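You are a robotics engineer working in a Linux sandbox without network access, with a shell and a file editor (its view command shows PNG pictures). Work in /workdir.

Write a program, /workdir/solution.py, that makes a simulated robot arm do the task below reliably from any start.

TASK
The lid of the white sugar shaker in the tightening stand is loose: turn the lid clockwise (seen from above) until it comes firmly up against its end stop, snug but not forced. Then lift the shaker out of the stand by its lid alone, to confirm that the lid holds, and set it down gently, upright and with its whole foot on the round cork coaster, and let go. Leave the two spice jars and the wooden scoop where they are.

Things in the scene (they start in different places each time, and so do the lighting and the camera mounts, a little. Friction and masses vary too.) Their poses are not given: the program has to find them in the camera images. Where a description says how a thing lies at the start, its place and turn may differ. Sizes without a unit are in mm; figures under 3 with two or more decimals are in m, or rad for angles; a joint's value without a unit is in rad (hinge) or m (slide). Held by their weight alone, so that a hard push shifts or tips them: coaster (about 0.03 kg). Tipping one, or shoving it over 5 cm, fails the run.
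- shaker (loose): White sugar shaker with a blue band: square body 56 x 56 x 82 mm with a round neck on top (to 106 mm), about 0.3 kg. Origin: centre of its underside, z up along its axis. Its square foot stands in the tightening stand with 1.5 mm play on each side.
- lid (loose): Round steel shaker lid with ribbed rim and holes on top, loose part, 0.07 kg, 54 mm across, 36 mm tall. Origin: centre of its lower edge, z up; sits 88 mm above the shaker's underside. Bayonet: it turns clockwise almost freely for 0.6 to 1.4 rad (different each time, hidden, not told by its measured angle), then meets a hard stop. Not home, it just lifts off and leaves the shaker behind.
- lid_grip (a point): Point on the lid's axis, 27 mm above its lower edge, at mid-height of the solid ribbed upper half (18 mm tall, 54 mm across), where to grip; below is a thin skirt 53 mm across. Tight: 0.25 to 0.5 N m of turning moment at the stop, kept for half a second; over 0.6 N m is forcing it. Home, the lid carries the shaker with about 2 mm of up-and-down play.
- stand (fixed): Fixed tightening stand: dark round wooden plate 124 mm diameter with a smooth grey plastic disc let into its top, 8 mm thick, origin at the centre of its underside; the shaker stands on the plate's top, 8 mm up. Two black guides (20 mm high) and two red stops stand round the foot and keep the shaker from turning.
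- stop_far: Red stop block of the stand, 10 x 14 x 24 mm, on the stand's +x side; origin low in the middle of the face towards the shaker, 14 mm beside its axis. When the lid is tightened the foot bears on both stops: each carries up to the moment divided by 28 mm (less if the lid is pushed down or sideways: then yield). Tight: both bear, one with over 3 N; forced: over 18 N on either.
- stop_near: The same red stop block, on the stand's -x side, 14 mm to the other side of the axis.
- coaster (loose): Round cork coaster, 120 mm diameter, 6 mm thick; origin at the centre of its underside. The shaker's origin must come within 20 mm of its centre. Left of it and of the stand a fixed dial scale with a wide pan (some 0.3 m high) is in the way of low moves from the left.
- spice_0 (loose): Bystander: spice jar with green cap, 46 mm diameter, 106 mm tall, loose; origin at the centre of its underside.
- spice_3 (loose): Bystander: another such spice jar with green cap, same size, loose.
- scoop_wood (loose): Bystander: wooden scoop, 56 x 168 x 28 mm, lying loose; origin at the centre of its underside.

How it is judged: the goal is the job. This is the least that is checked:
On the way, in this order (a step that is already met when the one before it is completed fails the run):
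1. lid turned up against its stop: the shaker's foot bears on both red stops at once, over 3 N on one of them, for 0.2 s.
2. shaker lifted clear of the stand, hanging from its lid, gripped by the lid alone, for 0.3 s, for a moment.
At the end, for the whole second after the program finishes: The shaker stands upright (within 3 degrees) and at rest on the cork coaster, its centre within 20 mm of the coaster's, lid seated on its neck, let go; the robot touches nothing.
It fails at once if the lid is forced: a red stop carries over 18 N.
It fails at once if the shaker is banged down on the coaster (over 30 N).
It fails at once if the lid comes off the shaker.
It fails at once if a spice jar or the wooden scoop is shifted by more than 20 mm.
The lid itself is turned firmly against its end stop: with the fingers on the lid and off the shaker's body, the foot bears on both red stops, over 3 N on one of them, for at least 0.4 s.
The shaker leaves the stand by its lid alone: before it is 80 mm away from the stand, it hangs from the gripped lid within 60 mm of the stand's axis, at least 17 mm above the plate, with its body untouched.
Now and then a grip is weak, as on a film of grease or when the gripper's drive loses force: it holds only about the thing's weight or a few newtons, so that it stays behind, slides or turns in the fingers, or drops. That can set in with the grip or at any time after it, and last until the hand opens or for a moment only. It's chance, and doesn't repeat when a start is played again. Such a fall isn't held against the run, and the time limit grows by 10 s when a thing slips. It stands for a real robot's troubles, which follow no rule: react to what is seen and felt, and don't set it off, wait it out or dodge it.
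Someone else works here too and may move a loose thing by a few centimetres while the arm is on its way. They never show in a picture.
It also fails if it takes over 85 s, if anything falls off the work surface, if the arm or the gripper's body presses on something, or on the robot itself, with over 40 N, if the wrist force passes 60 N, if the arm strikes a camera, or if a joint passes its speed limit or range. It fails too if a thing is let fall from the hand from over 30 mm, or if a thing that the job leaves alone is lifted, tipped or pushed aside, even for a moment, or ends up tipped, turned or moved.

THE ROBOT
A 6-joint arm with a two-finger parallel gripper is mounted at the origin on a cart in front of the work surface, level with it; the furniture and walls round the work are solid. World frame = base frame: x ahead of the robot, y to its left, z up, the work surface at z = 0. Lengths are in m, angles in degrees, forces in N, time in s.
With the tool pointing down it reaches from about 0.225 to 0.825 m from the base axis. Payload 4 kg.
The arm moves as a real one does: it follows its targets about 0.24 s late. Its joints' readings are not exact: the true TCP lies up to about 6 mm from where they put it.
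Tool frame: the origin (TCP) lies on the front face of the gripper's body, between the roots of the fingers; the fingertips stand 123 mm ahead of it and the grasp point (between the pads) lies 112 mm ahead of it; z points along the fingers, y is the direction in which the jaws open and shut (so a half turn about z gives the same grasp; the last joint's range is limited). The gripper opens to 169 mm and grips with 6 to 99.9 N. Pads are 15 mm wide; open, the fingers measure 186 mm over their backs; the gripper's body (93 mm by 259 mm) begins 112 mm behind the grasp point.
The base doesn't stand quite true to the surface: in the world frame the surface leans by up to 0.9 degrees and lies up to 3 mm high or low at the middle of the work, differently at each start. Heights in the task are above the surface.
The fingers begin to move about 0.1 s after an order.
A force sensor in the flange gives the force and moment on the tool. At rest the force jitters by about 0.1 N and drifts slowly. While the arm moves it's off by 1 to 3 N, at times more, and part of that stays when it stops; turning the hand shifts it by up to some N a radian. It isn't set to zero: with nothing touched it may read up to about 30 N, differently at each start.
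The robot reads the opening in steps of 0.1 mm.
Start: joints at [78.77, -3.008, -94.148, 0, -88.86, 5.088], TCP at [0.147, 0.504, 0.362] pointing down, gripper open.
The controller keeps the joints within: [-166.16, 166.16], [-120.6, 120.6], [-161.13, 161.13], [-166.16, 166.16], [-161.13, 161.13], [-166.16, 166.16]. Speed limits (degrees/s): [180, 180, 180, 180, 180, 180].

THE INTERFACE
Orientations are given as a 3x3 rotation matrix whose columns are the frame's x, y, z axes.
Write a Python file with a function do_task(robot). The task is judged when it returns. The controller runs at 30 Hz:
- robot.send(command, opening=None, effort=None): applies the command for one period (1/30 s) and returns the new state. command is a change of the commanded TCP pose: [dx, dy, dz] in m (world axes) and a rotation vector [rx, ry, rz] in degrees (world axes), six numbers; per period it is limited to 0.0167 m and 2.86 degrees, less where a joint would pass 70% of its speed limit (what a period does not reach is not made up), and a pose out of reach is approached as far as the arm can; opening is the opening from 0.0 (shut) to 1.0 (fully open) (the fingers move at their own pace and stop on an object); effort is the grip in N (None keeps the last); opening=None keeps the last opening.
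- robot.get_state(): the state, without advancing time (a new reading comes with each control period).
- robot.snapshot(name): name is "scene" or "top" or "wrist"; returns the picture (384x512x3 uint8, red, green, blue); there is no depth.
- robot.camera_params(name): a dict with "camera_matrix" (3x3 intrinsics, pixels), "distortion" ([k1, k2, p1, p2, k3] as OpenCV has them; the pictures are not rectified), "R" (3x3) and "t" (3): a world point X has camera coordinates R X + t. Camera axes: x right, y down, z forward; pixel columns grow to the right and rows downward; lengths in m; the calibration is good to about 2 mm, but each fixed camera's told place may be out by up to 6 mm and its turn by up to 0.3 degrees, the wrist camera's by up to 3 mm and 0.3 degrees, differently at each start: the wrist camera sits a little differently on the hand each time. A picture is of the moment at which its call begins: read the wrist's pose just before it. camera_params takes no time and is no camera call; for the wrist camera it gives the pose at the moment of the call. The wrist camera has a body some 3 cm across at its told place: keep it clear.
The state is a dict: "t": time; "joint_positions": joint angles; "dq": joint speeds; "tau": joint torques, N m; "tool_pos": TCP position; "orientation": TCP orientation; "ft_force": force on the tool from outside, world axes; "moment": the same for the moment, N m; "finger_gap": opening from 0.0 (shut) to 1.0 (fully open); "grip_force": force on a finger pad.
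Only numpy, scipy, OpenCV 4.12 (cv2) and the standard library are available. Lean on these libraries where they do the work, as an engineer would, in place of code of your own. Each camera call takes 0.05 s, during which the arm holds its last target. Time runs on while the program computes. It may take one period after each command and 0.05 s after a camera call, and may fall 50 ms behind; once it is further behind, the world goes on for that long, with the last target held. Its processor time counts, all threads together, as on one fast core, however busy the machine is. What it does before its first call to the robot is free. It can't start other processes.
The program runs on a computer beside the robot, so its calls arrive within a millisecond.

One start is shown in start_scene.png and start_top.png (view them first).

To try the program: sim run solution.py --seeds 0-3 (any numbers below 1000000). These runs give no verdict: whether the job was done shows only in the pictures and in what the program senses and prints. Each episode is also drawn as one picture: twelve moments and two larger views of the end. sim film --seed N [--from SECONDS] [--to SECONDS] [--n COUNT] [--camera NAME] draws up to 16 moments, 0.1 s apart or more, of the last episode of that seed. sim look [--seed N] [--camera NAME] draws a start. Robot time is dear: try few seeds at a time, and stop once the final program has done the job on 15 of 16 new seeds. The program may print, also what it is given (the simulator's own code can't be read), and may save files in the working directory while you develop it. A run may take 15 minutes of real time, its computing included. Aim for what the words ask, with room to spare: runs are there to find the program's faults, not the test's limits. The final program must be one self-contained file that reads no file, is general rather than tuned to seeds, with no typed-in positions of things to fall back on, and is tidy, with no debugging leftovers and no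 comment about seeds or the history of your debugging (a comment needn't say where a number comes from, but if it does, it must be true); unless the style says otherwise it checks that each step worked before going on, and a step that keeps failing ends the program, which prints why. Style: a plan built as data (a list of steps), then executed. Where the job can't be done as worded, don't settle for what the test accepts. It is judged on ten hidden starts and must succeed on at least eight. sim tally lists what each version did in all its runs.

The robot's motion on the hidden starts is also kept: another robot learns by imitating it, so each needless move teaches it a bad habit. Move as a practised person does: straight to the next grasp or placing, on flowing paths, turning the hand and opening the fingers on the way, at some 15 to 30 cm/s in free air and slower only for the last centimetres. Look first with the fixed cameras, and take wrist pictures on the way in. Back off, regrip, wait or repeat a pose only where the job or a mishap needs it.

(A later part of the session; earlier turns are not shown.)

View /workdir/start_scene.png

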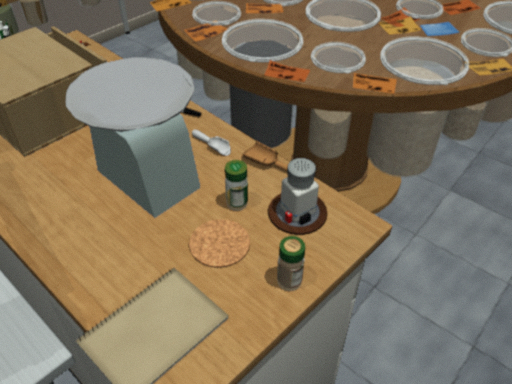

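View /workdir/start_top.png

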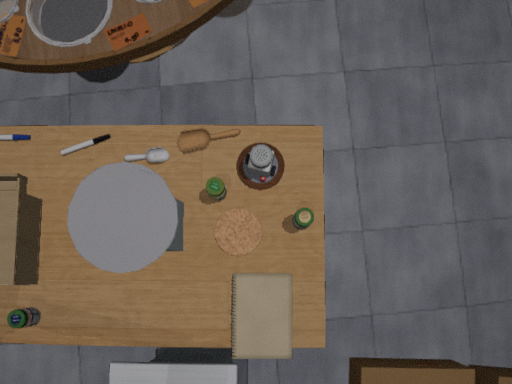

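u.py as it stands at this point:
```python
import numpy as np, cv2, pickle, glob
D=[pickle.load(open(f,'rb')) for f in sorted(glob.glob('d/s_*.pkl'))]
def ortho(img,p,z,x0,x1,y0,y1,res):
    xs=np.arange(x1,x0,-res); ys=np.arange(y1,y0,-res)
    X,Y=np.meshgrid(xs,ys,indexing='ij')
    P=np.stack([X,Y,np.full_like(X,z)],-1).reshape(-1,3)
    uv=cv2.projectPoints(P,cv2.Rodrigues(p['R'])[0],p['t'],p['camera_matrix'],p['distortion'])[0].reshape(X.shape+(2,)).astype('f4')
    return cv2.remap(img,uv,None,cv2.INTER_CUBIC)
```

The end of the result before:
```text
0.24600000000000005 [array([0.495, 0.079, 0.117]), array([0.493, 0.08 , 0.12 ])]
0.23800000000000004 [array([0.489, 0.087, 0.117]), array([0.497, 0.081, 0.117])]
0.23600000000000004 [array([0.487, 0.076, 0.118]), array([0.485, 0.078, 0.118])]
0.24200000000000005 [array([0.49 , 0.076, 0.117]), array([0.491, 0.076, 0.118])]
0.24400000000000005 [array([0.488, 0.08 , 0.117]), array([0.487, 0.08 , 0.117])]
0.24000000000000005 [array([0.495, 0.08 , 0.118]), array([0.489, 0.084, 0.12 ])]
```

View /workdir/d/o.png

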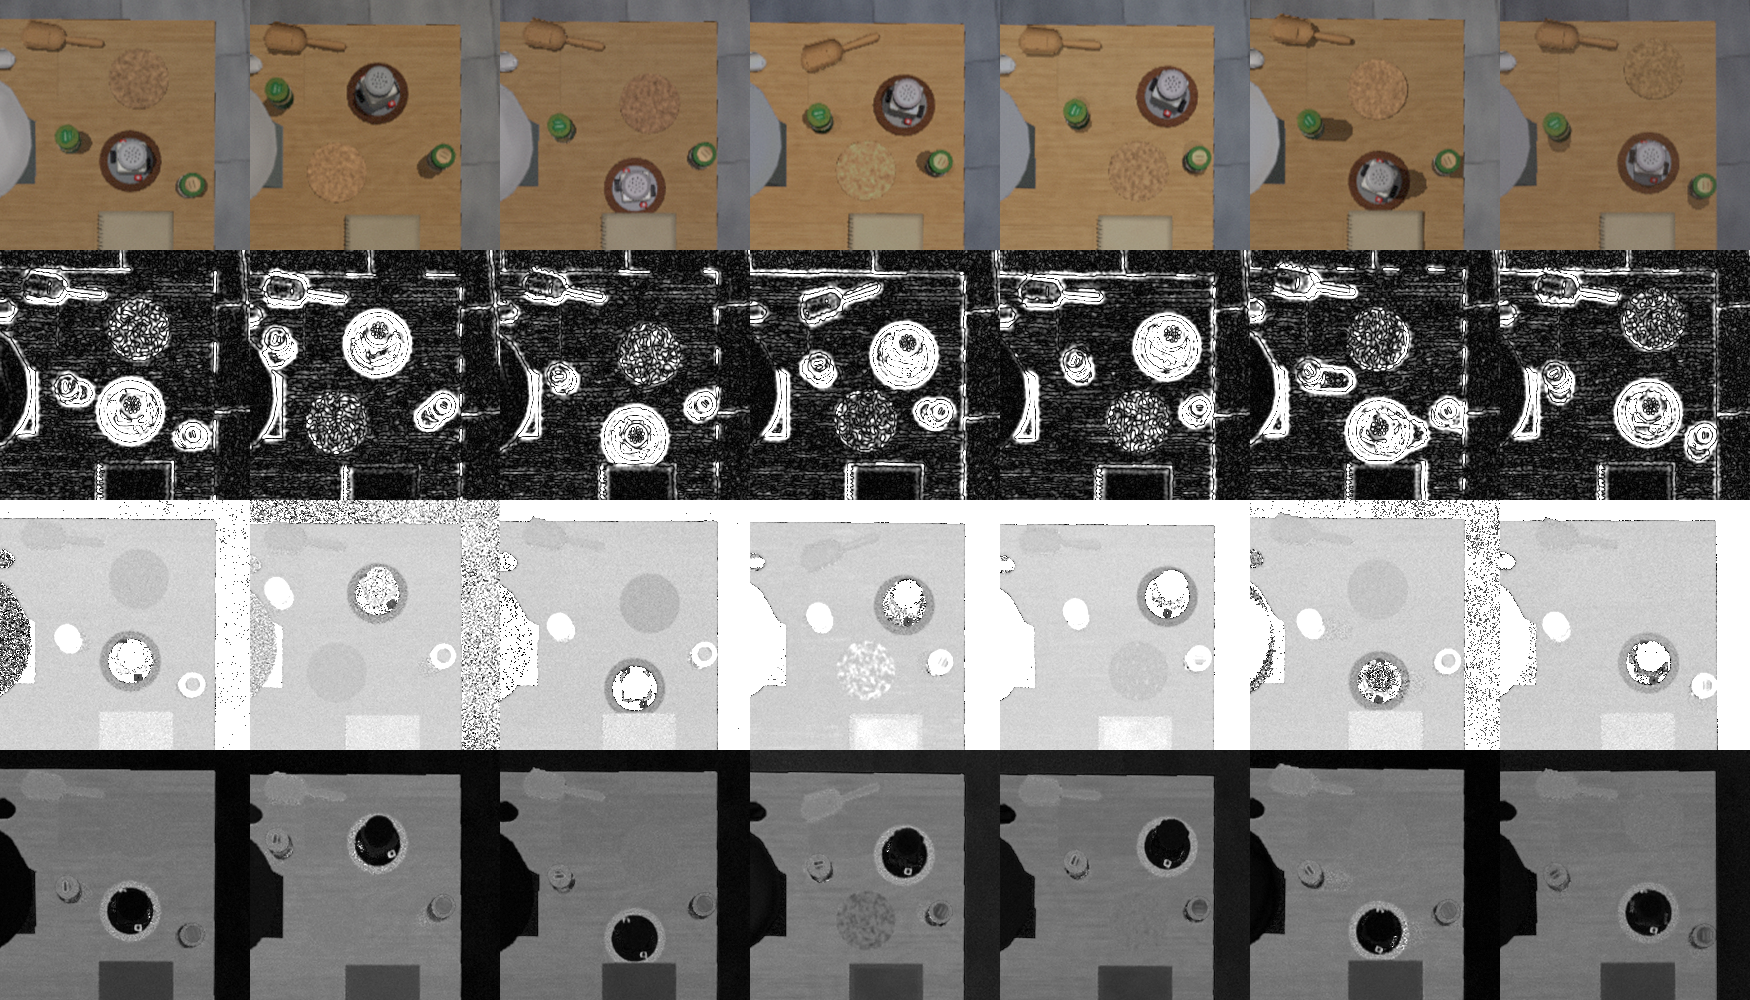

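```bash
cd /workdir; cat > vis.py <<'E'
import cv2, numpy as np
from scipy.spatial.transform import Rotation
class View:
    def __init__(s, image, p):
        s.image=image; s.K=p['camera_matrix']; s.dist=p['distortion']; s.R=p['R']; s.t=p['t']; s.eye=-s.R.T@s.t
    def project(s,P):
        c=P@s.R.T+s.t
        n=c[...,:2]/np.maximum(c[...,2:],1e-3)
        r2=np.minimum((n*n).sum(-1,keepdims=True),1.5)
        n=n*(1+s.dist[0]*r2+s.dist[1]*r2*r2)
        return (n*np.diag(s.K)[:2]+s.K[:2,2]).astype('f4')
    def sample(s,P):
        return cv2.remap(s.image,s.project(P),None,cv2.INTER_LINEAR)
    def plan(s,c,half,z,res):
        a=np.arange(-half,half+res/2,res)
        P=np.stack(np.broadcast_arrays(c[0]+a[:,None],c[1]+a[None,:],z),-1)
        return s.sample(P),P
def disc(r0,r1,res,R=None):
    n=int(np.ceil((R or r1)/res)); d=np.hypot(*np.mgrid[-n:n+1,-n:n+1])*res
    k=((d>=r0)&(d<=r1)).astype('f4'); return k/k.sum()
def hsv(o):
    h=cv2.cvtColor(o.astype('f4')/255,cv2.COLOR_RGB2HSV); return (h[...,0]+180)%360-180,h[...,1],h[...,2]
def find_stand(v):
    res=.003
    o,P=v.plan((.5,0),.45,.008,res)
    H,S,V=hsv(o)
    ring=((H>0)&(H<26)&(S>.4)&(V<.5)).astype('f4'); grey=((S<.25)&(V>.05)).astype('f4')
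    sc=cv2.filter2D(ring,-1,disc(.048,.061,res))*cv2.filter2D(grey,-1,disc(0,.04,res))*(1-cv2.filter2D(ring,-1,disc(.064,.075,res)))
    i=np.unravel_index(sc.argmax(),sc.shape); return P[i],sc[i]
E
python3 -c "
from u import *;from vis import *
for d in D: print([ (lambda r:(r[0][:2].round(3),round(float(r[1]),2)))(find_stand(View(d[n],d[n+'_p']))) for n in ('top','scene')])
"
cat > ex1.py <<'E'
exec(open('/workdir/vis.py').read())
import pickle,time
def do_task(robot):
    log=[];pics=[]
    def snap(n):
        p=robot.camera_params(n); s=robot.get_state(); im=robot.snapshot(n); pics.append((n,p,im,s)); return View(im,p)
    c,_=find_stand(snap('top')); snap('scene'); snap('wrist')
    s=robot.get_state(); pos=s['tool_pos'].copy(); R=Rotation.from_matrix(s['orientation'])
    yaw0=np.degrees(np.arctan2(s['orientation'][1,0],s['orientation'][0,0]))
    def go(p,yaw,op=None,ef=None):
        nonlocal pos,R
        Rn=Rotation.from_euler('xz',[180,yaw],degrees=True)
        s=robot.send(np.r_[p-pos,(Rn*R.inv()).as_rotvec(degrees=True)],op,ef); pos=p.copy();R=Rn
        log.append((p.copy(),yaw,s)); return s
    from scipy.interpolate import BPoly
    cp=np.array([pos,pos+[.03,-.1,.16],[c[0]-.05,c[1]+.1,.5],[c[0],c[1],.5],[c[0],c[1],.30]])
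    B=BPoly(cp[:,None],[0,1]);N=130
    for i in range(1,N+1):
        u=i/N;u=u*u*(3-2*u)
        go(B(u),yaw0+(-50-yaw0)*min(1,u/.8),.6)
        if i in(90,100,110,120,130): snap('wrist')
    p=pos.copy()
    for i in range(20): go(p,-50)
    snap('wrist')
    for i in range(20): go(p+[0,0,-.002*(i+1)],-50)
    p=pos.copy()
    for i in range(15): go(p,-50)
    snap('wrist');snap('top');snap('scene')
    for i in range(60): go(p,-50-(i+1)*80/60)
    for i in range(20): go(p,-130)
    snap('wrist');snap('top');snap('scene')
    pickle.dump((log,pics),open('/workdir/d/e_%d.pkl'%time.time_ns(),'wb'))
E
sim run ex1.py --seeds 0-2
```

```text
[(array([ 0.479, -0.21 ]), 0.88), (array([ 0.476, -0.207]), 0.4)]
[(array([ 0.614, -0.204]), 0.73), (array([ 0.62 , -0.213]), 0.61)]
[(array([ 0.425, -0.219]), 0.8), (array([ 0.422, -0.216]), 0.46)]
[(array([ 0.59 , -0.258]), 0.78), (array([ 0.593, -0.258]), 0.47)]
[(array([ 0.608, -0.285]), 0.78), (array([ 0.614, -0.282]), 0.5)]
[(array([ 0.437, -0.207]), 0.86), (array([ 0.428, -0.207]), 0.59)]
[(array([ 0.476, -0.246]), 0.86), (array([ 0.479, -0.24 ]), 0.46)]
[(array([ 0.506, -0.243]), 0.91), (array([ 0.497, -0.243]), 0.66)]
[(array([ 0.437, -0.162]), 0.91), (array([ 0.443, -0.162]), 0.54)]
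[(array([ 0.494, -0.207]), 0.9), (array([ 0.488, -0.21 ]), 0.53)]
[(array([ 0.608, -0.288]), 0.78), (array([ 0.611, -0.285]), 0.46)]
[(array([ 0.416, -0.168]), 0.73), (array([ 0.416, -0.174]), 0.48)]
[(array([ 0.434, -0.159]), 0.84), (array([ 0.434, -0.168]), 0.56)]
[(array([ 0.605, -0.168]), 0.83), (array([ 0.599, -0.171]), 0.62)]
seed 0: ran (10.94 s, 0.06 s of it while the program computed)
  peaks (forces smoothed over 0.04 s; joint_speed as a share of its limit): {'wrist_N': 1.04, 'joint_speed': 0.37}
seed 1: ran (10.95 s, 0.07 s of it while the program computed)
  peaks (forces smoothed over 0.04 s; joint_speed as a share of its limit): {'wrist_N': 1.1, 'joint_speed': 0.35}
seed 2: ran (10.95 s, 0.07 s of it while the program computed)
  peaks (forces smoothed over 0.04 s; joint_speed as a share of its limit): {'wrist_N': 1.01, 'joint_speed': 0.38}
seed 0 drawn, picture: /workdir/pics/film_17_0.png
seed 1 drawn, picture: /workdir/pics/film_17_1.png
seed 2 drawn, picture: /workdir/pics/film_17_2.png
3 run
```

```bash
cd /workdir; cat > a1.py <<'E'
import pickle,glob,numpy as np,cv2
import matplotlib; 
E
python3 a1.py; cat > a1.py <<'E'
import pickle,glob,numpy as np,cv2
np.set_printoptions(precision=3,suppress=True,linewidth=200)
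E=[pickle.load(open(f,'rb')) for f in sorted(glob.glob('d/e_*.pkl'))]
rows=[np.hstack([pics[i][2] for i in ii]) for log,pics in E[:2] for ii in((3,5,7,9),(12,13,14,4))]
cv2.imwrite('d/o.png',np.vstack(rows)[...,::-1])
log=E[0][0]
for p,y,s in log[100::4]:
    O=s['orientation']
    print('%.2f'%s['t'],(s['tool_pos']-p)*1000,'%.1f %.2f'%(y,np.degrees(np.arctan2(O[1,0],O[0,0]))),O[:2,2]*57.3,s['ft_force'],s['moment'],'%.3f'%s['finger_gap'])
print(log[-1][2]['joint_positions'])
E
python3 a1.py
```

View /workdir/d/o.png

```text
3.67 [-5.874 11.469 25.036] -50.0 -49.15 [-0.    -0.228] [  7.087   1.69  -16.571] [-0.024 -0.163 -0.012] 0.600
3.81 [-4.401  9.178 27.338] -50.0 -49.77 [-0.115 -0.188] [  7.663   1.497 -16.429] [-0.006 -0.139 -0.011] 0.600
3.94 [-2.864  6.835 28.187] -50.0 -49.93 [-0.17 -0.13] [  7.022   2.42  -16.805] [ 0.005 -0.133 -0.003] 0.600
4.12 [-1.082  3.417 22.586] -50.0 -49.98 [-0.231 -0.082] [  7.65    1.022 -16.271] [ 0.001 -0.159 -0.012] 0.600
4.26 [-0.333  2.073 22.948] -50.0 -49.97 [-0.21  -0.085] [  8.09    1.157 -15.774] [-0.011 -0.156 -0.021] 0.600
4.44 [ 0.54   1.086 15.9  ] -50.0 -49.92 [-0.226 -0.07 ] [  7.754   1.658 -16.601] [ 0.006 -0.152 -0.013] 0.600
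4.58 [ 1.055  1.193 13.687] -50.0 -49.84 [-0.21  -0.059] [  7.745   2.825 -16.643] [ 0.078 -0.176 -0.006] 0.600
4.71 [0.939 0.388 9.208] -50.0 -49.90 [-0.209 -0.06 ] [  7.39    1.772 -15.804] [ 0.014 -0.152 -0.006] 0.600
4.89 [ 0.75  -0.252  2.974] -50.0 -49.96 [-0.212 -0.059] [  7.534   2.081 -16.538] [ 0.014 -0.135 -0.012] 0.600
5.03 [ 0.706 -0.466  1.31 ] -50.0 -49.98 [-0.2   -0.063] [  7.149   2.11  -16.472] [ 0.012 -0.137 -0.011] 0.600
5.16 [ 0.692 -0.545  0.66 ] -50.0 -49.99 [-0.195 -0.065] [  6.87    1.773 -16.349] [ 0.003 -0.137 -0.006] 0.600
5.29 [ 0.688 -0.544  0.392] -50.0 -49.99 [-0.197 -0.064] [  7.145   1.826 -15.829] [ 0.007 -0.13  -0.013] 0.600
5.42 [ 0.674 -0.544  0.268] -50.0 -49.99 [-0.2   -0.063] [  7.232   1.791 -16.051] [ 0.012 -0.137 -0.012] 0.600
5.61 [ 0.714 -0.55   5.985] -50.0 -49.99 [-0.191 -0.066] [  7.321   2.111 -15.408] [ 0.012 -0.131 -0.007] 0.600
5.74 [ 0.74  -0.563 10.73 ] -50.0 -49.99 [-0.185 -0.068] [  7.93    1.815 -15.205] [ 0.015 -0.145 -0.007] 0.600
5.88 [ 0.696 -0.547 12.589] -50.0 -49.99 [-0.204 -0.061] [  7.797   1.666 -15.658] [ 0.015 -0.149 -0.007] 0.600
6.01 [ 0.683 -0.542 13.281] -50.0 -49.99 [-0.214 -0.057] [  7.474   2.633 -15.912] [ 0.017 -0.141 -0.007] 0.600
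6.14 [ 0.696 -0.545 13.562] -50.0 -49.98 [-0.215 -0.057] [  7.28    2.103 -15.836] [ 0.012 -0.156 -0.009] 0.600
6.28 [ 0.661 -0.534  7.906] -50.0 -49.98 [-0.225 -0.054] [  7.148   2.144 -16.436] [ 0.021 -0.142 -0.01 ] 0.600
6.41 [ 0.611 -0.525  3.204] -50.0 -49.98 [-0.23  -0.052] [  7.566   1.998 -16.274] [ 0.01  -0.149 -0.013] 0.600
6.54 [ 0.676 -0.531  1.374] -50.0 -49.98 [-0.208 -0.059] [  7.236   1.961 -15.956] [ 0.006 -0.141 -0.01 ] 0.600
6.67 [ 0.698 -0.541  0.686] -50.0 -49.98 [-0.197 -0.062] [  7.284   2.234 -15.75 ] [ 0.02  -0.134 -0.006] 0.600
6.96 [ 0.683 -0.538  0.273] -55.3 -50.23 [-0.201 -0.062] [  6.99    2.081 -15.953] [ 0.014 -0.126  0.1  ] 0.600
7.09 [ 0.679 -0.54   0.213] -60.7 -53.03 [-0.207 -0.059] [  6.739   2.36  -15.815] [ 0.021 -0.125  0.01 ] 0.600
7.22 [ 0.688 -0.538  0.152] -66.0 -57.24 [-0.213 -0.057] [  7.163   1.822 -16.123] [ 0.018 -0.126 -0.   ] 0.600
7.36 [ 0.691 -0.541  0.086] -71.3 -62.13 [-0.22  -0.056] [  6.848   1.284 -15.866] [ 0.017 -0.103  0.002] 0.600
7.49 [ 0.691 -0.545  0.036] -76.7 -67.29 [-0.226 -0.053] [  6.362   1.624 -15.423] [ 0.035 -0.099  0.01 ] 0.600
7.62 [ 0.685 -0.564 -0.024] -82.0 -72.56 [-0.232 -0.051] [  5.856   1.283 -16.818] [ 0.051 -0.082  0.011] 0.600
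7.76 [ 0.643 -0.665 -0.057] -87.3 -77.90 [-0.235 -0.05 ] [  5.618   1.28  -15.765] [ 0.049 -0.074  0.003] 0.600
7.89 [ 0.611 -0.752 -0.08 ] -92.7 -83.27 [-0.237 -0.049] [  5.577   1.076 -15.736] [ 0.053 -0.061  0.017] 0.600
8.03 [ 0.57  -0.837 -0.09 ] -98.0 -88.66 [-0.238 -0.048] [  4.737   0.746 -16.325] [ 0.074 -0.041  0.021] 0.600
8.16 [ 0.528 -0.927 -0.111] -103.3 -94.06 [-0.24  -0.048] [  4.041   0.457 -16.075] [ 0.088 -0.035  0.024] 0.600
8.29 [ 0.519 -0.915 -0.125] -108.7 -99.46 [-0.233 -0.027] [  4.107   0.592 -16.013] [ 0.087 -0.023  0.016] 0.600
8.43 [ 0.509 -0.917 -0.138] -114.0 -104.82 [-0.226 -0.008] [  3.368   0.438 -15.761] [ 0.11  -0.011  0.028] 0.600
8.56 [ 0.498 -0.912 -0.159] -119.3 -110.16 [-0.22   0.011] [  2.972   0.814 -15.777] [ 0.125 -0.006  0.017] 0.600
8.69 [ 0.483 -0.91  -0.182] -124.7 -115.50 [-0.215  0.028] [  2.364   0.776 -15.996] [ 0.137 -0.     0.023] 0.600
8.82 [ 0.473 -0.907 -0.195] -130.0 -120.83 [-0.209  0.045] [  2.054   1.346 -16.74 ] [0.161 0.007 0.025] 0.600
8.96 [ 0.463 -0.9   -0.209] -130.0 -125.61 [-0.204  0.06 ] [  1.598   0.506 -15.924] [ 0.146  0.012 -0.   ] 0.600
9.09 [ 0.47  -0.866 -0.23 ] -130.0 -128.21 [-0.197  0.078] [  1.01    1.017 -15.759] [0.166 0.019 0.007] 0.600
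9.22 [ 0.516 -0.666 -0.283] -130.0 -129.32 [-0.177  0.137] [  1.298   1.017 -16.045] [0.159 0.019 0.016] 0.600
9.36 [ 0.519 -0.6   -0.313] -130.0 -129.75 [-0.166  0.171] [  1.663   1.656 -15.911] [ 0.167 -0.001  0.012] 0.600
9.49 [ 0.522 -0.576 -0.328] -130.0 -129.90 [-0.159  0.189] [  1.517   1.222 -16.083] [0.164 0.001 0.022] 0.600
[ -18.676   -1.378 -103.369    0.131  -78.221  111.202]
Traceback (most recent call last):
  File "/workdir/a1.py", line 2, in <module>
    import matplotlib;
    ^^^^^^^^^^^^^^^^^
ModuleNotFoundError: No module named 'matplotlib'
```

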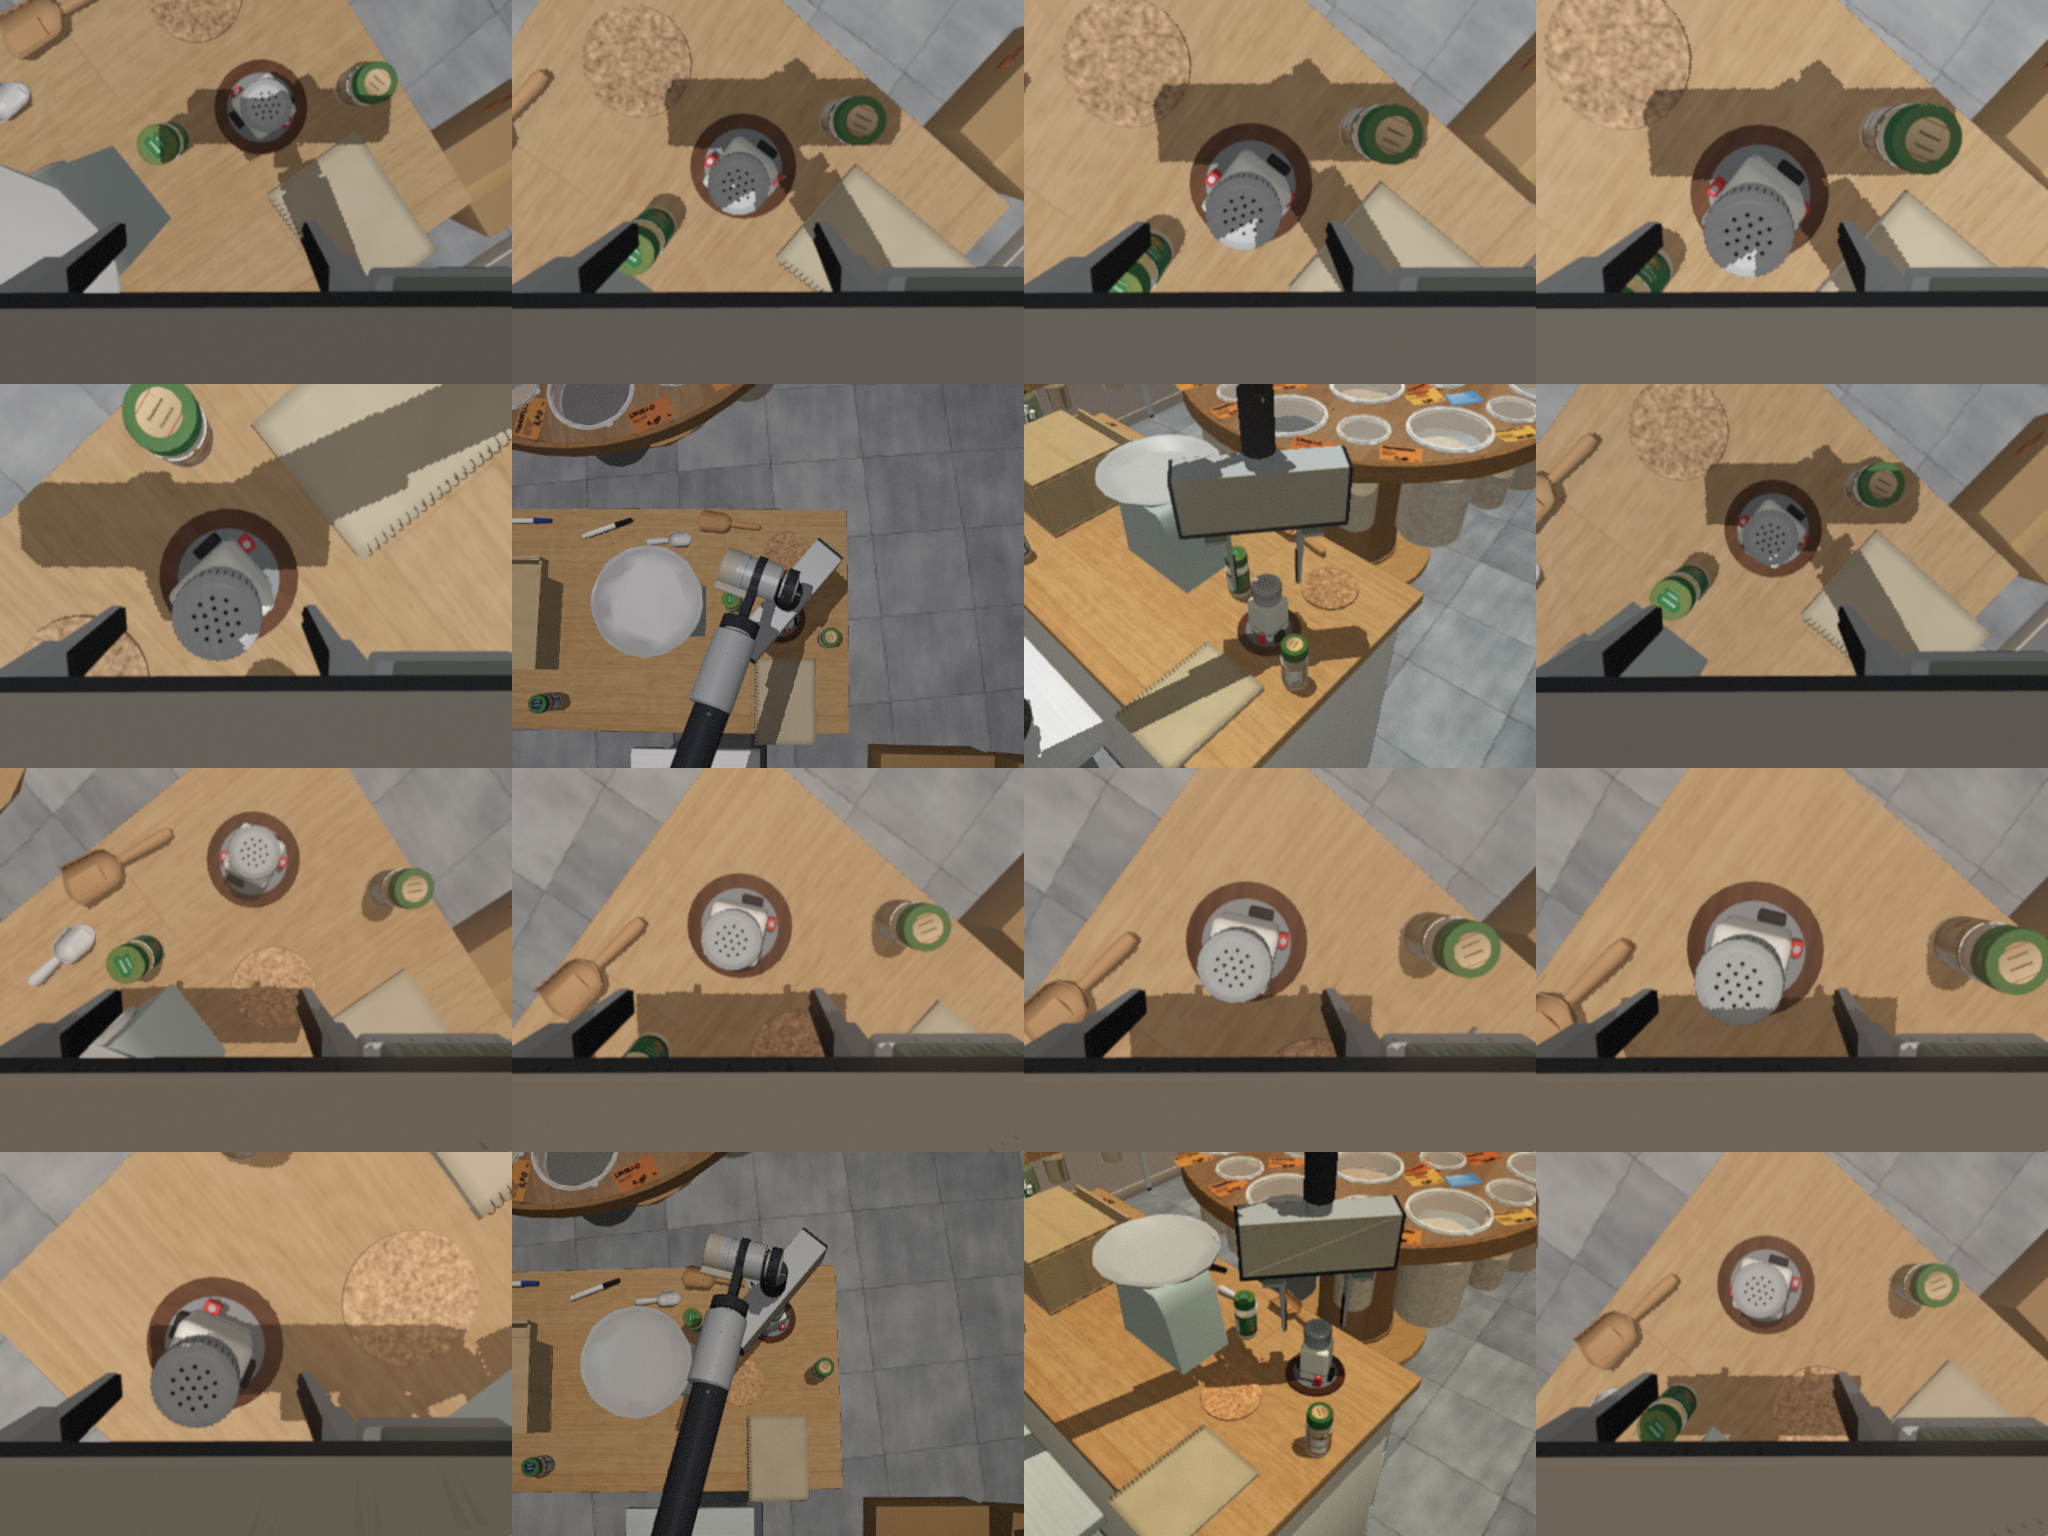

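```bash
cd /workdir; cat > a2.py <<'E'
import pickle,glob,numpy as np,cv2
from vis import *
np.set_printoptions(precision=4,suppress=True,linewidth=200)
E=[pickle.load(open(f,'rb')) for f in sorted(glob.glob('d/e_*.pkl'))]
rows=[]
for log,pics in E:
    n,p,im,s=pics[9]; v=View(im,p); O=s['orientation']
    print(O.T@(v.eye-s['tool_pos']), Rotation.from_matrix(O.T@v.R.T).as_rotvec(degrees=True), s['finger_gap'])
    big=cv2.resize(im[170:310,50:370],None,fx=5,fy=5,interpolation=cv2.INTER_CUBIC)
    g=s['finger_gap']*.169/2
    for sy in(-1,1):
      for sx in(-1,1):
        for z in(.123,.101,.08):
          u=v.project(s['tool_pos']+O@[sx*.0075,sy*g,z]); cv2.circle(big,tuple(((u-[50,170]+.5)*5-.5).round().astype(int)),3,(255,0,0),-1)
    rows.append(np.clip((big/255.)**.7*255,0,255).astype('u1'))
cv2.imwrite('d/o.png',np.vstack(rows)[...,::-1])
E
python3 a2.py
```

View /workdir/d/o.png

```text
[ 0.066   0.023  -0.1007] [-8.9566 -8.9333 89.6661] 0.5997161107168204
[ 0.066   0.023  -0.1007] [-8.9566 -8.9335 89.6666] 0.5997161107168204
[ 0.066   0.023  -0.1007] [-8.9562 -8.9335 89.6665] 0.5997161107168204
```

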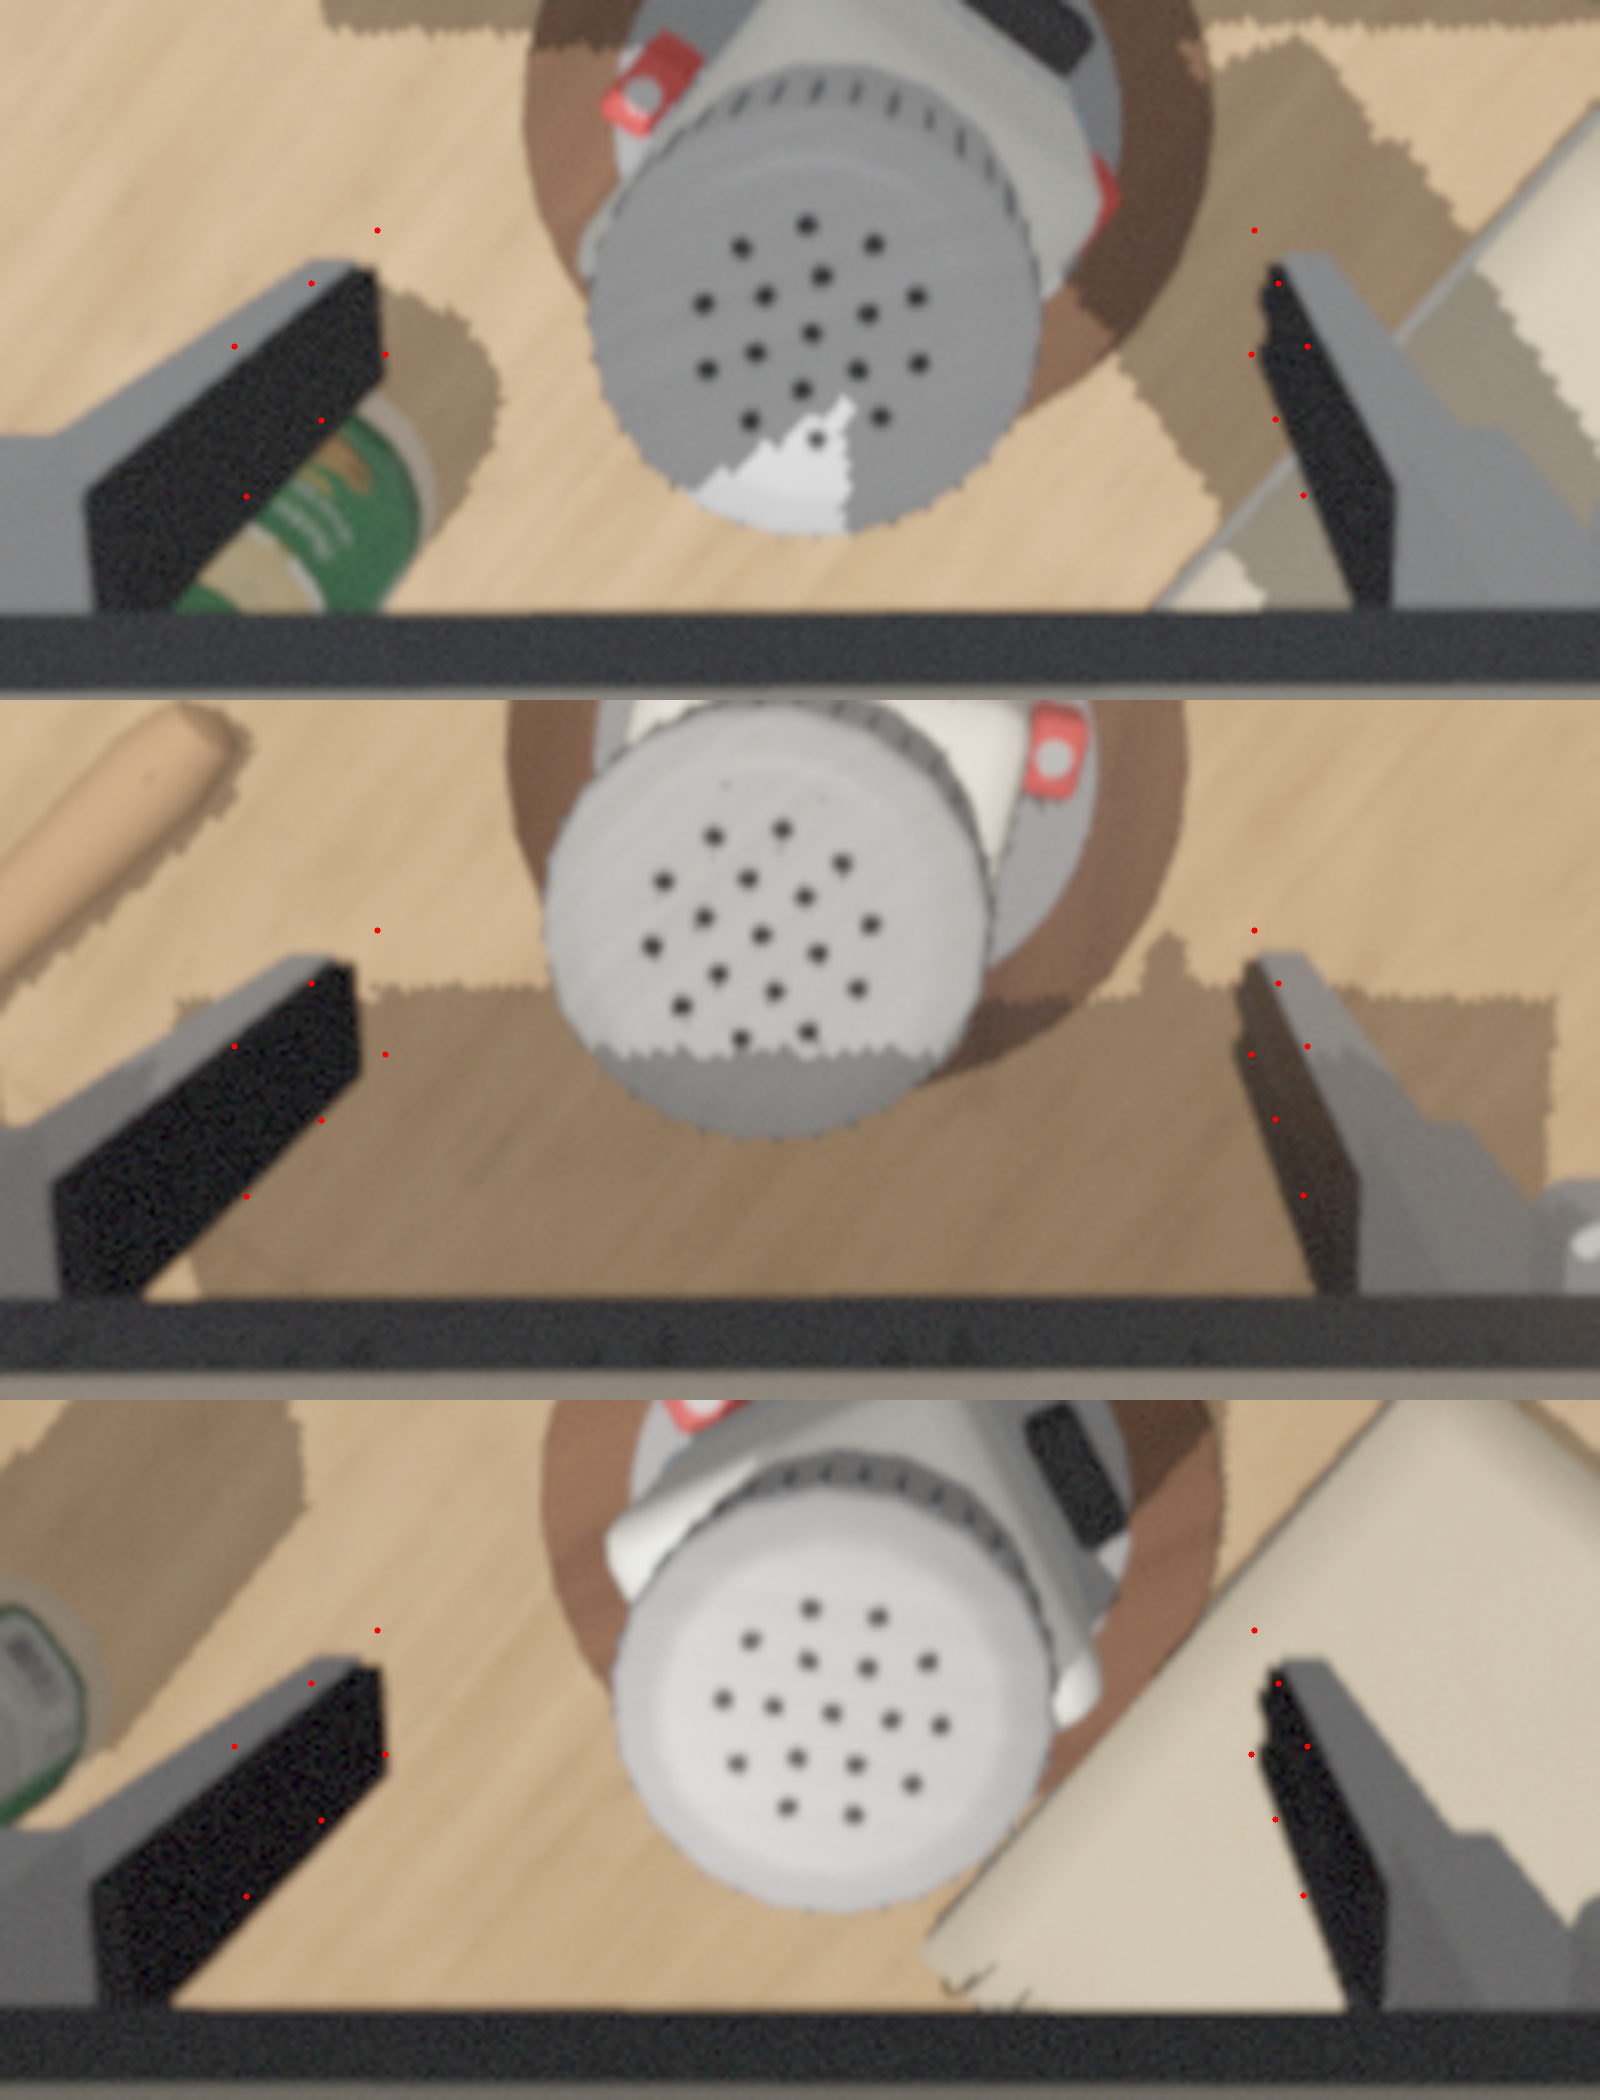

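```bash
cd /workdir; cat > a3.py <<'E'
import pickle,glob,numpy as np,cv2
from vis import *
from scipy import ndimage as ni
from scipy.optimize import least_squares,minimize
np.set_printoptions(precision=2,suppress=True,linewidth=200)
E=[pickle.load(open(f,'rb')) for f in sorted(glob.glob('d/e_*.pkl'))]
def holes(v,c,z):
    res=.0004
    o,P=v.plan(c,.035,z,res); g=np.log(cv2.cvtColor(o,cv2.COLOR_RGB2GRAY).astype('f4')+8)
    bh=cv2.morphologyEx(cv2.GaussianBlur(g,(0,0),1),cv2.MORPH_BLACKHAT,cv2.getStructuringElement(cv2.MORPH_ELLIPSE,(11,11)))
    l,n=ni.label(bh>.3); ij=np.array(ni.center_of_mass(bh-.25,l,range(1,n+1)))
    pts=P[0,0,:2]+ij*res
    d=np.linalg.norm(pts[:,None]-pts,axis=2)
    k=((d<.0155).sum(1)-((d>.0155)&(d<.02)).sum(1)).argmax()
    q=pts[d[k]<.0155]; c=q.mean(0); r=np.sort(np.linalg.norm(q-c,axis=1))
    return c,len(q),r[1:7].mean(),r[7:].mean(),np.sort(np.degrees(np.arctan2(*(q-c).T[::-1])))
for log,pics in E:
    c=find_stand(View(pics[0][2],pics[0][1]))[0]
    out={}
    for i in (3,4,5,6,7,8,9,12):
        n,p,im,s=pics[i]; v=View(im,p)
        r=holes(v,c,.132); out[i]=r[0]
        print(i,s['tool_pos'][2].round(3),r[0]*1000,r[1],'%.2f %.2f'%(r[2]*1000,r[3]*1000))
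    O1=pics[9][3]['orientation'][:2,:2];O2=pics[12][3]['orientation'][:2,:2]
    print('apparent-true in tool frame',np.linalg.solve(O1-O2,out[9]-out[12])*1000)
    # pad fit
    for i in (2,3,9,12):
      n,p,im,s=pics[i]; v=View(im,p); O=s['orientation']; g=s['finger_gap']*.169/2
      G=cv2.GaussianBlur(im.max(2).astype('f4'),(0,0),.7); G=np.minimum(G,70)
      def cost(q):
        e=np.array([q[0],q[1],0]); w,zt,zr,dg=q[2:]
        tot=0
        for sy in(-1,1):
          y=sy*(g*1000+dg)
          u=np.linspace(.1,.9,20)
          for a,b,nn in(((w,zr),(w,zt),(1,0)),((-w,85),(-w,zt),(-1,0)),((-w,zt),(w,zt),(0,1)),((0,zr),(w,zr),(0,-1))):
            xz=np.array(a)+u[:,None]*(np.array(b)-a)
            P=np.c_[xz[:,0],np.full(20,y),xz[:,1]]+e
            f=lambda P:v.project(s['tool_pos']+P/1000@O.T).astype('f8')
            U=f(P);T=U[-1]-U[0];N=np.array([-T[1],T[0]])/np.linalg.norm(T)
            N*=np.sign(N@(f(P+[nn[0],0,nn[1]])-U).mean(0))
            sm=lambda U:ni.map_coordinates(G,U.T[::-1],order=1)
            tot+=(sm(U+N)-sm(U-N)).mean()
        return -tot
      best=min((minimize(cost,x0,method='Nelder-Mead',options=dict(initial_simplex=np.vstack([x0,x0+np.eye(6)*1.5]),xatol=.02,fatol=.02)) for x0 in [np.array([-2.5,ey,7,123,zr,0.]) for ey in(-2,0,2) for zr in (45,50,55)]),key=lambda r:r.fun)
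      print('pad',i,best.x,round(best.fun))
E
python3 a3.py
```

```text
3 0.453 [ 474.88 -204.05] 14 7.28 12.40
4 0.419 [ 477.28 -204.09] 17 7.12 13.18
5 0.374 [ 476.92 -204.2 ] 17 7.14 13.19
6 0.334 [ 476.55 -204.45] 17 7.01 13.28
7 0.308 [ 476.33 -204.6 ] 17 7.10 13.31
8 0.3 [ 476.26 -204.59] 17 7.08 13.35
9 0.261 [ 475.93 -204.7 ] 17 7.20 13.38
12 0.26 [ 482.09 -204.83] 17 7.21 13.38
apparent-true in tool frame [-4.8 -0.1]
pad 2 [ -2.77   0.72   7.57 122.98  49.9    1.47] -250
pad 3 [ -2.21   1.11   7.64 122.11  48.68   1.31] -286
pad 9 [ -3.61   0.81   7.96 124.82  51.15   2.02] -271
pad 12 [ -1.94   1.19   7.43 120.09  48.44   1.11] -301
3 0.453 [ 632.53 -203.  ] 3 5.04 nan
4 0.418 [ 624.65 -203.49] 17 7.04 13.07
5 0.376 [ 624.43 -203.96] 17 7.04 13.08
6 0.336 [ 624.25 -204.23] 17 7.08 13.13
7 0.309 [ 624.2  -204.44] 17 7.05 13.13
8 0.302 [ 624.17 -204.47] 17 7.07 13.13
9 0.262 [ 624.08 -204.73] 17 7.09 13.15
12 0.261 [ 628.21 -207.96] 17 7.07 13.13
apparent-true in tool frame [-3.22 -2.51]
pad 2 [ -1.96  -1.73   7.36 121.84  50.37   1.11] -174
pad 3 [ -1.97  -1.78   7.49 123.44  49.45   1.47] -232
pad 9 [ -2.11  -1.72   7.73 122.64  49.22   1.36] -238
pad 12 [ -2.43  -1.96   7.59 123.67  50.73   1.82] -240
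3 0.453 [ 406.74 -217.42] 2 7.25 nan
4 0.419 [ 434.72 -206.01] 12 8.38 13.34
5 0.374 [ 433.76 -204.85] 17 6.97 13.04
6 0.334 [ 433.65 -204.94] 17 7.02 13.03
7 0.308 [ 433.6  -205.03] 17 7.00 13.06
8 0.3 [ 433.57 -205.03] 17 7.04 13.04
9 0.261 [ 433.53 -205.21] 17 7.05 13.07
12 0.26 [ 438.02 -204.68] 17 7.04 13.09
apparent-true in tool frame [-3.5  0.4]
pad 2 [ -2.94   0.74   7.55 123.85  51.08   1.22] -251
pad 3 [ -1.37   1.01   7.55 120.77  48.05   0.59] -293
pad 9 [ -1.38   1.1    7.49 120.54  48.     0.64] -299
pad 12 [ -1.55   1.02   7.61 121.02  48.22   0.68] -288
/workdir/a3.py:16: RuntimeWarning: Mean of empty slice.
  return c,len(q),r[1:7].mean(),r[7:].mean(),np.sort(np.degrees(np.arctan2(*(q-c).T[::-1])))
numpy/_core/_methods.py:144: RuntimeWarning: invalid value encountered in scalar divide
  ret = ret.dtype.type(ret / rcount)
```

```bash
cd /workdir; cat > vis2.py <<'E'
import cv2
import numpy as np
from scipy import ndimage
from scipy.optimize import least_squares
from scipy.spatial.transform import Rotation

MAX_GAP = 0.169
GRASP_DEPTH = 0.112
TIP_DEPTH = 0.123
PAD_HALF_WIDTH = 0.0075
PAD_SETBACK = 0.0014
PLATE_TOP = 0.008
COASTER_TOP = 0.006
COASTER_RADIUS = 0.060
LID_TOP = 0.124
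HOLE_RINGS = ((1, 0.0), (6, 0.007), (10, 0.013))

class View:
    """One picture with the camera model that goes with it."""

    def __init__(self, image, params):
        self.image = image
        self.K, self.distortion = params["camera_matrix"], params["distortion"]
        self.R = params["R"]
        self.eye = -self.R.T @ params["t"]

    def project(self, points):
        cam = (points - self.eye) @ self.R.T
        ray = cam[..., :2] / np.maximum(cam[..., 2:], 1e-3)
        r2 = np.minimum((ray * ray).sum(-1, keepdims=True), 1.5)
        ray = ray * (1 + self.distortion[0] * r2 + self.distortion[1] * r2 * r2)
        return (ray * np.diag(self.K)[:2] + self.K[:2, 2]).astype(np.float32)

    def plan(self, centre, half, z, cell):
        """The picture laid out on the level plane z, and each cell's world point."""
        ticks = np.arange(-half, half + cell / 2, cell)
        grid = np.stack(np.broadcast_arrays(centre[0] + ticks[:, None], centre[1] + ticks, z), -1)
        return cv2.remap(self.image, self.project(grid), None, cv2.INTER_LINEAR), grid

def ring_mean(field, inner, outer, cell):
    n = int(np.ceil(outer / cell))
    radius = np.hypot(*np.mgrid[-n:n + 1, -n:n + 1]) * cell
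    kernel = ((radius >= inner) & (radius <= outer)).astype(np.float32)
    return cv2.filter2D(field.astype(np.float32), -1, kernel / kernel.sum(), borderType=cv2.BORDER_CONSTANT)

def hsv(image):
    hue, sat, val = cv2.split(cv2.cvtColor(image.astype(np.float32) / 255, cv2.COLOR_RGB2HSV))
    return (hue + 180) % 360 - 180, sat, val

def log_grey(image):
    return np.log(cv2.cvtColor(image, cv2.COLOR_RGB2GRAY).astype(np.float32) + 8)

def peak(score, grid):
    best = np.unravel_index(score.argmax(), score.shape)
    return grid[best], float(score[best])

def find_mount_error(view, state):
    """How far the wrist camera sits from its told place (tool axes), from the pads' outlines."""
    half_gap = state["finger_gap"] * MAX_GAP / 2 + PAD_SETBACK
    w, z = PAD_HALF_WIDTH, TIP_DEPTH
    edges = (((w, z - 0.03), (w, z), (1, 0, 0)), ((-w, z - 0.03), (-w, z), (-1, 0, 0)), ((-w, z), (w, z), (0, 0, 1)))
    to_pixels = lambda p: view.project(state["tool_pos"] + p @ state["orientation"].T)
    points, normals = [], []
    for side in (-1, 1):
        for a, b, outward in edges:
            line = np.insert(np.linspace(a, b, 10)[1:-1], 1, side * half_gap, axis=1)
            uv = to_pixels(line)
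            normal = (uv[-1] - uv[0])[::-1] * (1, -1)
            normal *= np.sign(normal @ (to_pixels(line[0] + 0.001 * np.array(outward)) - uv[0]))
            points.append(line)
            normals.append(np.tile(normal / np.linalg.norm(normal), (len(line), 1)))
    points, normals = np.vstack(points), np.vstack(normals).astype(np.float32)
    shade = cv2.GaussianBlur(np.minimum(view.image.max(2), 90).astype(np.float32), (0, 0), 0.7)
    best = np.zeros(3)
    for step, n, reach in ((0.001, 5, 2.0), (0.0004, 3, 1.2), (0.00015, 3, 1.0)):
        trials = best + step * np.mgrid[-n:n + 1, -n:n + 1, -n:n + 1].reshape(3, -1).T
        uv = to_pixels(points - trials[:, None])
        outside, inside = (cv2.remap(shade, uv + s * normals, None, cv2.INTER_LINEAR) for s in (reach, -reach))
        best, contrast = peak((outside - inside).mean(1), trials)
    return best, contrast

def find_lid(view, near, half=0.035):
    """Centre of the lid's top, and its turn (modulo 36 degrees), from the pattern of its holes."""
    cell = 0.0005
    image, grid = view.plan(near, half, near[2], cell)
    shade = cv2.GaussianBlur(log_grey(image), (0, 0), 0.8)
    dots = cv2.morphologyEx(shade, cv2.MORPH_BLACKHAT, cv2.getStructuringElement(cv2.MORPH_ELLIPSE, (9, 9)))
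    labels, count = ndimage.label((dots > 0.2) & (dots == cv2.dilate(dots, np.ones((7, 7)))))
    if count < 12: return None
    cells = np.argwhere(labels)
    weight = np.maximum(dots - 0.1, 0)
    rows, cols = np.indices(dots.shape, np.float32)
    total = cv2.blur(weight, (7, 7))[tuple(cells.T)]
    holes = np.stack([cv2.blur(weight * a, (7, 7))[tuple(cells.T)] / total for a in (rows, cols)], 1) * cell + grid[0, 0, :2]
    holes = holes @ (1, 1j)
    ...
E
cat > a4.py <<'E'
import pickle,glob,time
from vis2 import *
np.set_printoptions(precision=2,suppress=True,linewidth=200)
E=[pickle.load(open(f,'rb')) for f in sorted(glob.glob('d/e_*.pkl'))]
for log,pics in E:
  for i in (2,3,4,5,7,9,12):
    n,p,im,s=pics[i];t=time.time(); e,c=find_mount_error(View(im,p),s);print(i,e*1000,round(c),round(time.time()-t,3))
for f in sorted(glob.glob('d/s_*.pkl')):
    d=pickle.load(open(f,'rb')); e,c=find_mount_error(View(d['wrist'],d['wrist_p']),d['state']);print(e*1000,round(c))
from vis import View as V0
exec(open('a3.py').read().split('for log,pics in E')[0].split('E=[')[0]);exec('def holes'+open('a3.py').read().split('def holes')[1].split('for log,pics')[0])
for log,pics in E: print(holes(V0(pics[9][2],pics[9][1]),pics[9][3]['tool_pos'],.132))
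E
python3 a4.py
```

```text
2 [ 2.85 -0.75 -0.25] 38 0.016
3 [ 2.6  -0.85 -0.7 ] 38 0.014
4 [ 2.6  -0.85 -0.05] 41 0.014
5 [ 2.6  -0.85 -0.55] 38 0.013
7 [ 3.   -0.6  -1.65] 35 0.014
9 [ 2.85 -0.6  -1.1 ] 35 0.014
12 [ 2.6  -0.85  0.7 ] 41 0.014
2 [ 2.4  2.  -0.4] 31 0.014
3 [ 2.4   2.15 -1.7 ] 32 0.014
4 [ 2.55  2.15 -0.65] 32 0.014
5 [ 2.4   2.15 -0.65] 33 0.014
7 [ 2.6   2.15 -1.45] 31 0.014
9 [ 2.6   2.15 -1.15] 32 0.014
12 [ 2.4   2.15 -0.65] 34 0.014
2 [ 3.15 -0.75 -1.8 ] 40 0.014
3 [ 2.85 -0.6  -1.95] 41 0.014
4 [ 3.   -0.75 -2.5 ] 37 0.013
5 [ 2.85 -0.6  -1.65] 41 0.013
7 [ 2.85 -0.6  -1.65] 41 0.013
9 [ 2.75 -0.6  -1.65] 41 0.013
12 [ 2.85 -0.6  -1.65] 41 0.013
[ 2.85 -0.75 -0.4 ] 38
[ 2.4   2.   -0.25] 31
[1.  0.  0.6] 40
[-1.25 -0.75 -2.  ] 38
[ 0.6  -0.25 -2.5 ] 31
[ 3.15 -0.75 -1.8 ] 40
[ 1.6  -1.    1.75] 40
[ 0.85 -1.55  0.3 ] 25
[ 1.85  0.85 -0.7 ] 40
[ 1.6   0.4  -0.15] 37
[ 2.75  2.   -2.1 ] 43
[ 3.25 -1.25 -1.9 ] 45
[0.15 0.25 1.2 ] 41
[ 0.85 -1.75  0.5 ] 30
(array([ 0.48, -0.2 ]), 17, np.float64(0.007208477254499967), np.float64(0.013382062198708768), array([-156.4 , -121.68, -120.44, -120.24,  -84.58,  -60.78,  -48.62,  -12.56,   -0.51,   23.89,   59.63,   59.72,   95.3 ,  119.57,  131.5 ,  167.48,  179.72]))
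(array([ 0.62, -0.2 ]), 17, np.float64(0.007099183960504682), np.float64(0.013147607838480629), array([-170.29, -158.62, -134.37,  -98.3 ,  -98.23,  -81.04,  -62.26,  -38.72,  -26.42,    9.67,   21.81,   45.81,   81.76,   82.08,  117.47,  141.47,  153.83]))
(array([ 0.43, -0.21]), 17, np.float64(0.007046303392002319), np.float64(0.01307775124204299), array([-147.19, -146.93, -111.3 ,  -87.64,  -75.44,  -39.73,  -27.08,   -3.39,   32.57,   33.22,   68.85,   92.72,  104.67,  140.08,  140.57,  152.7 ,  176.72]))
```

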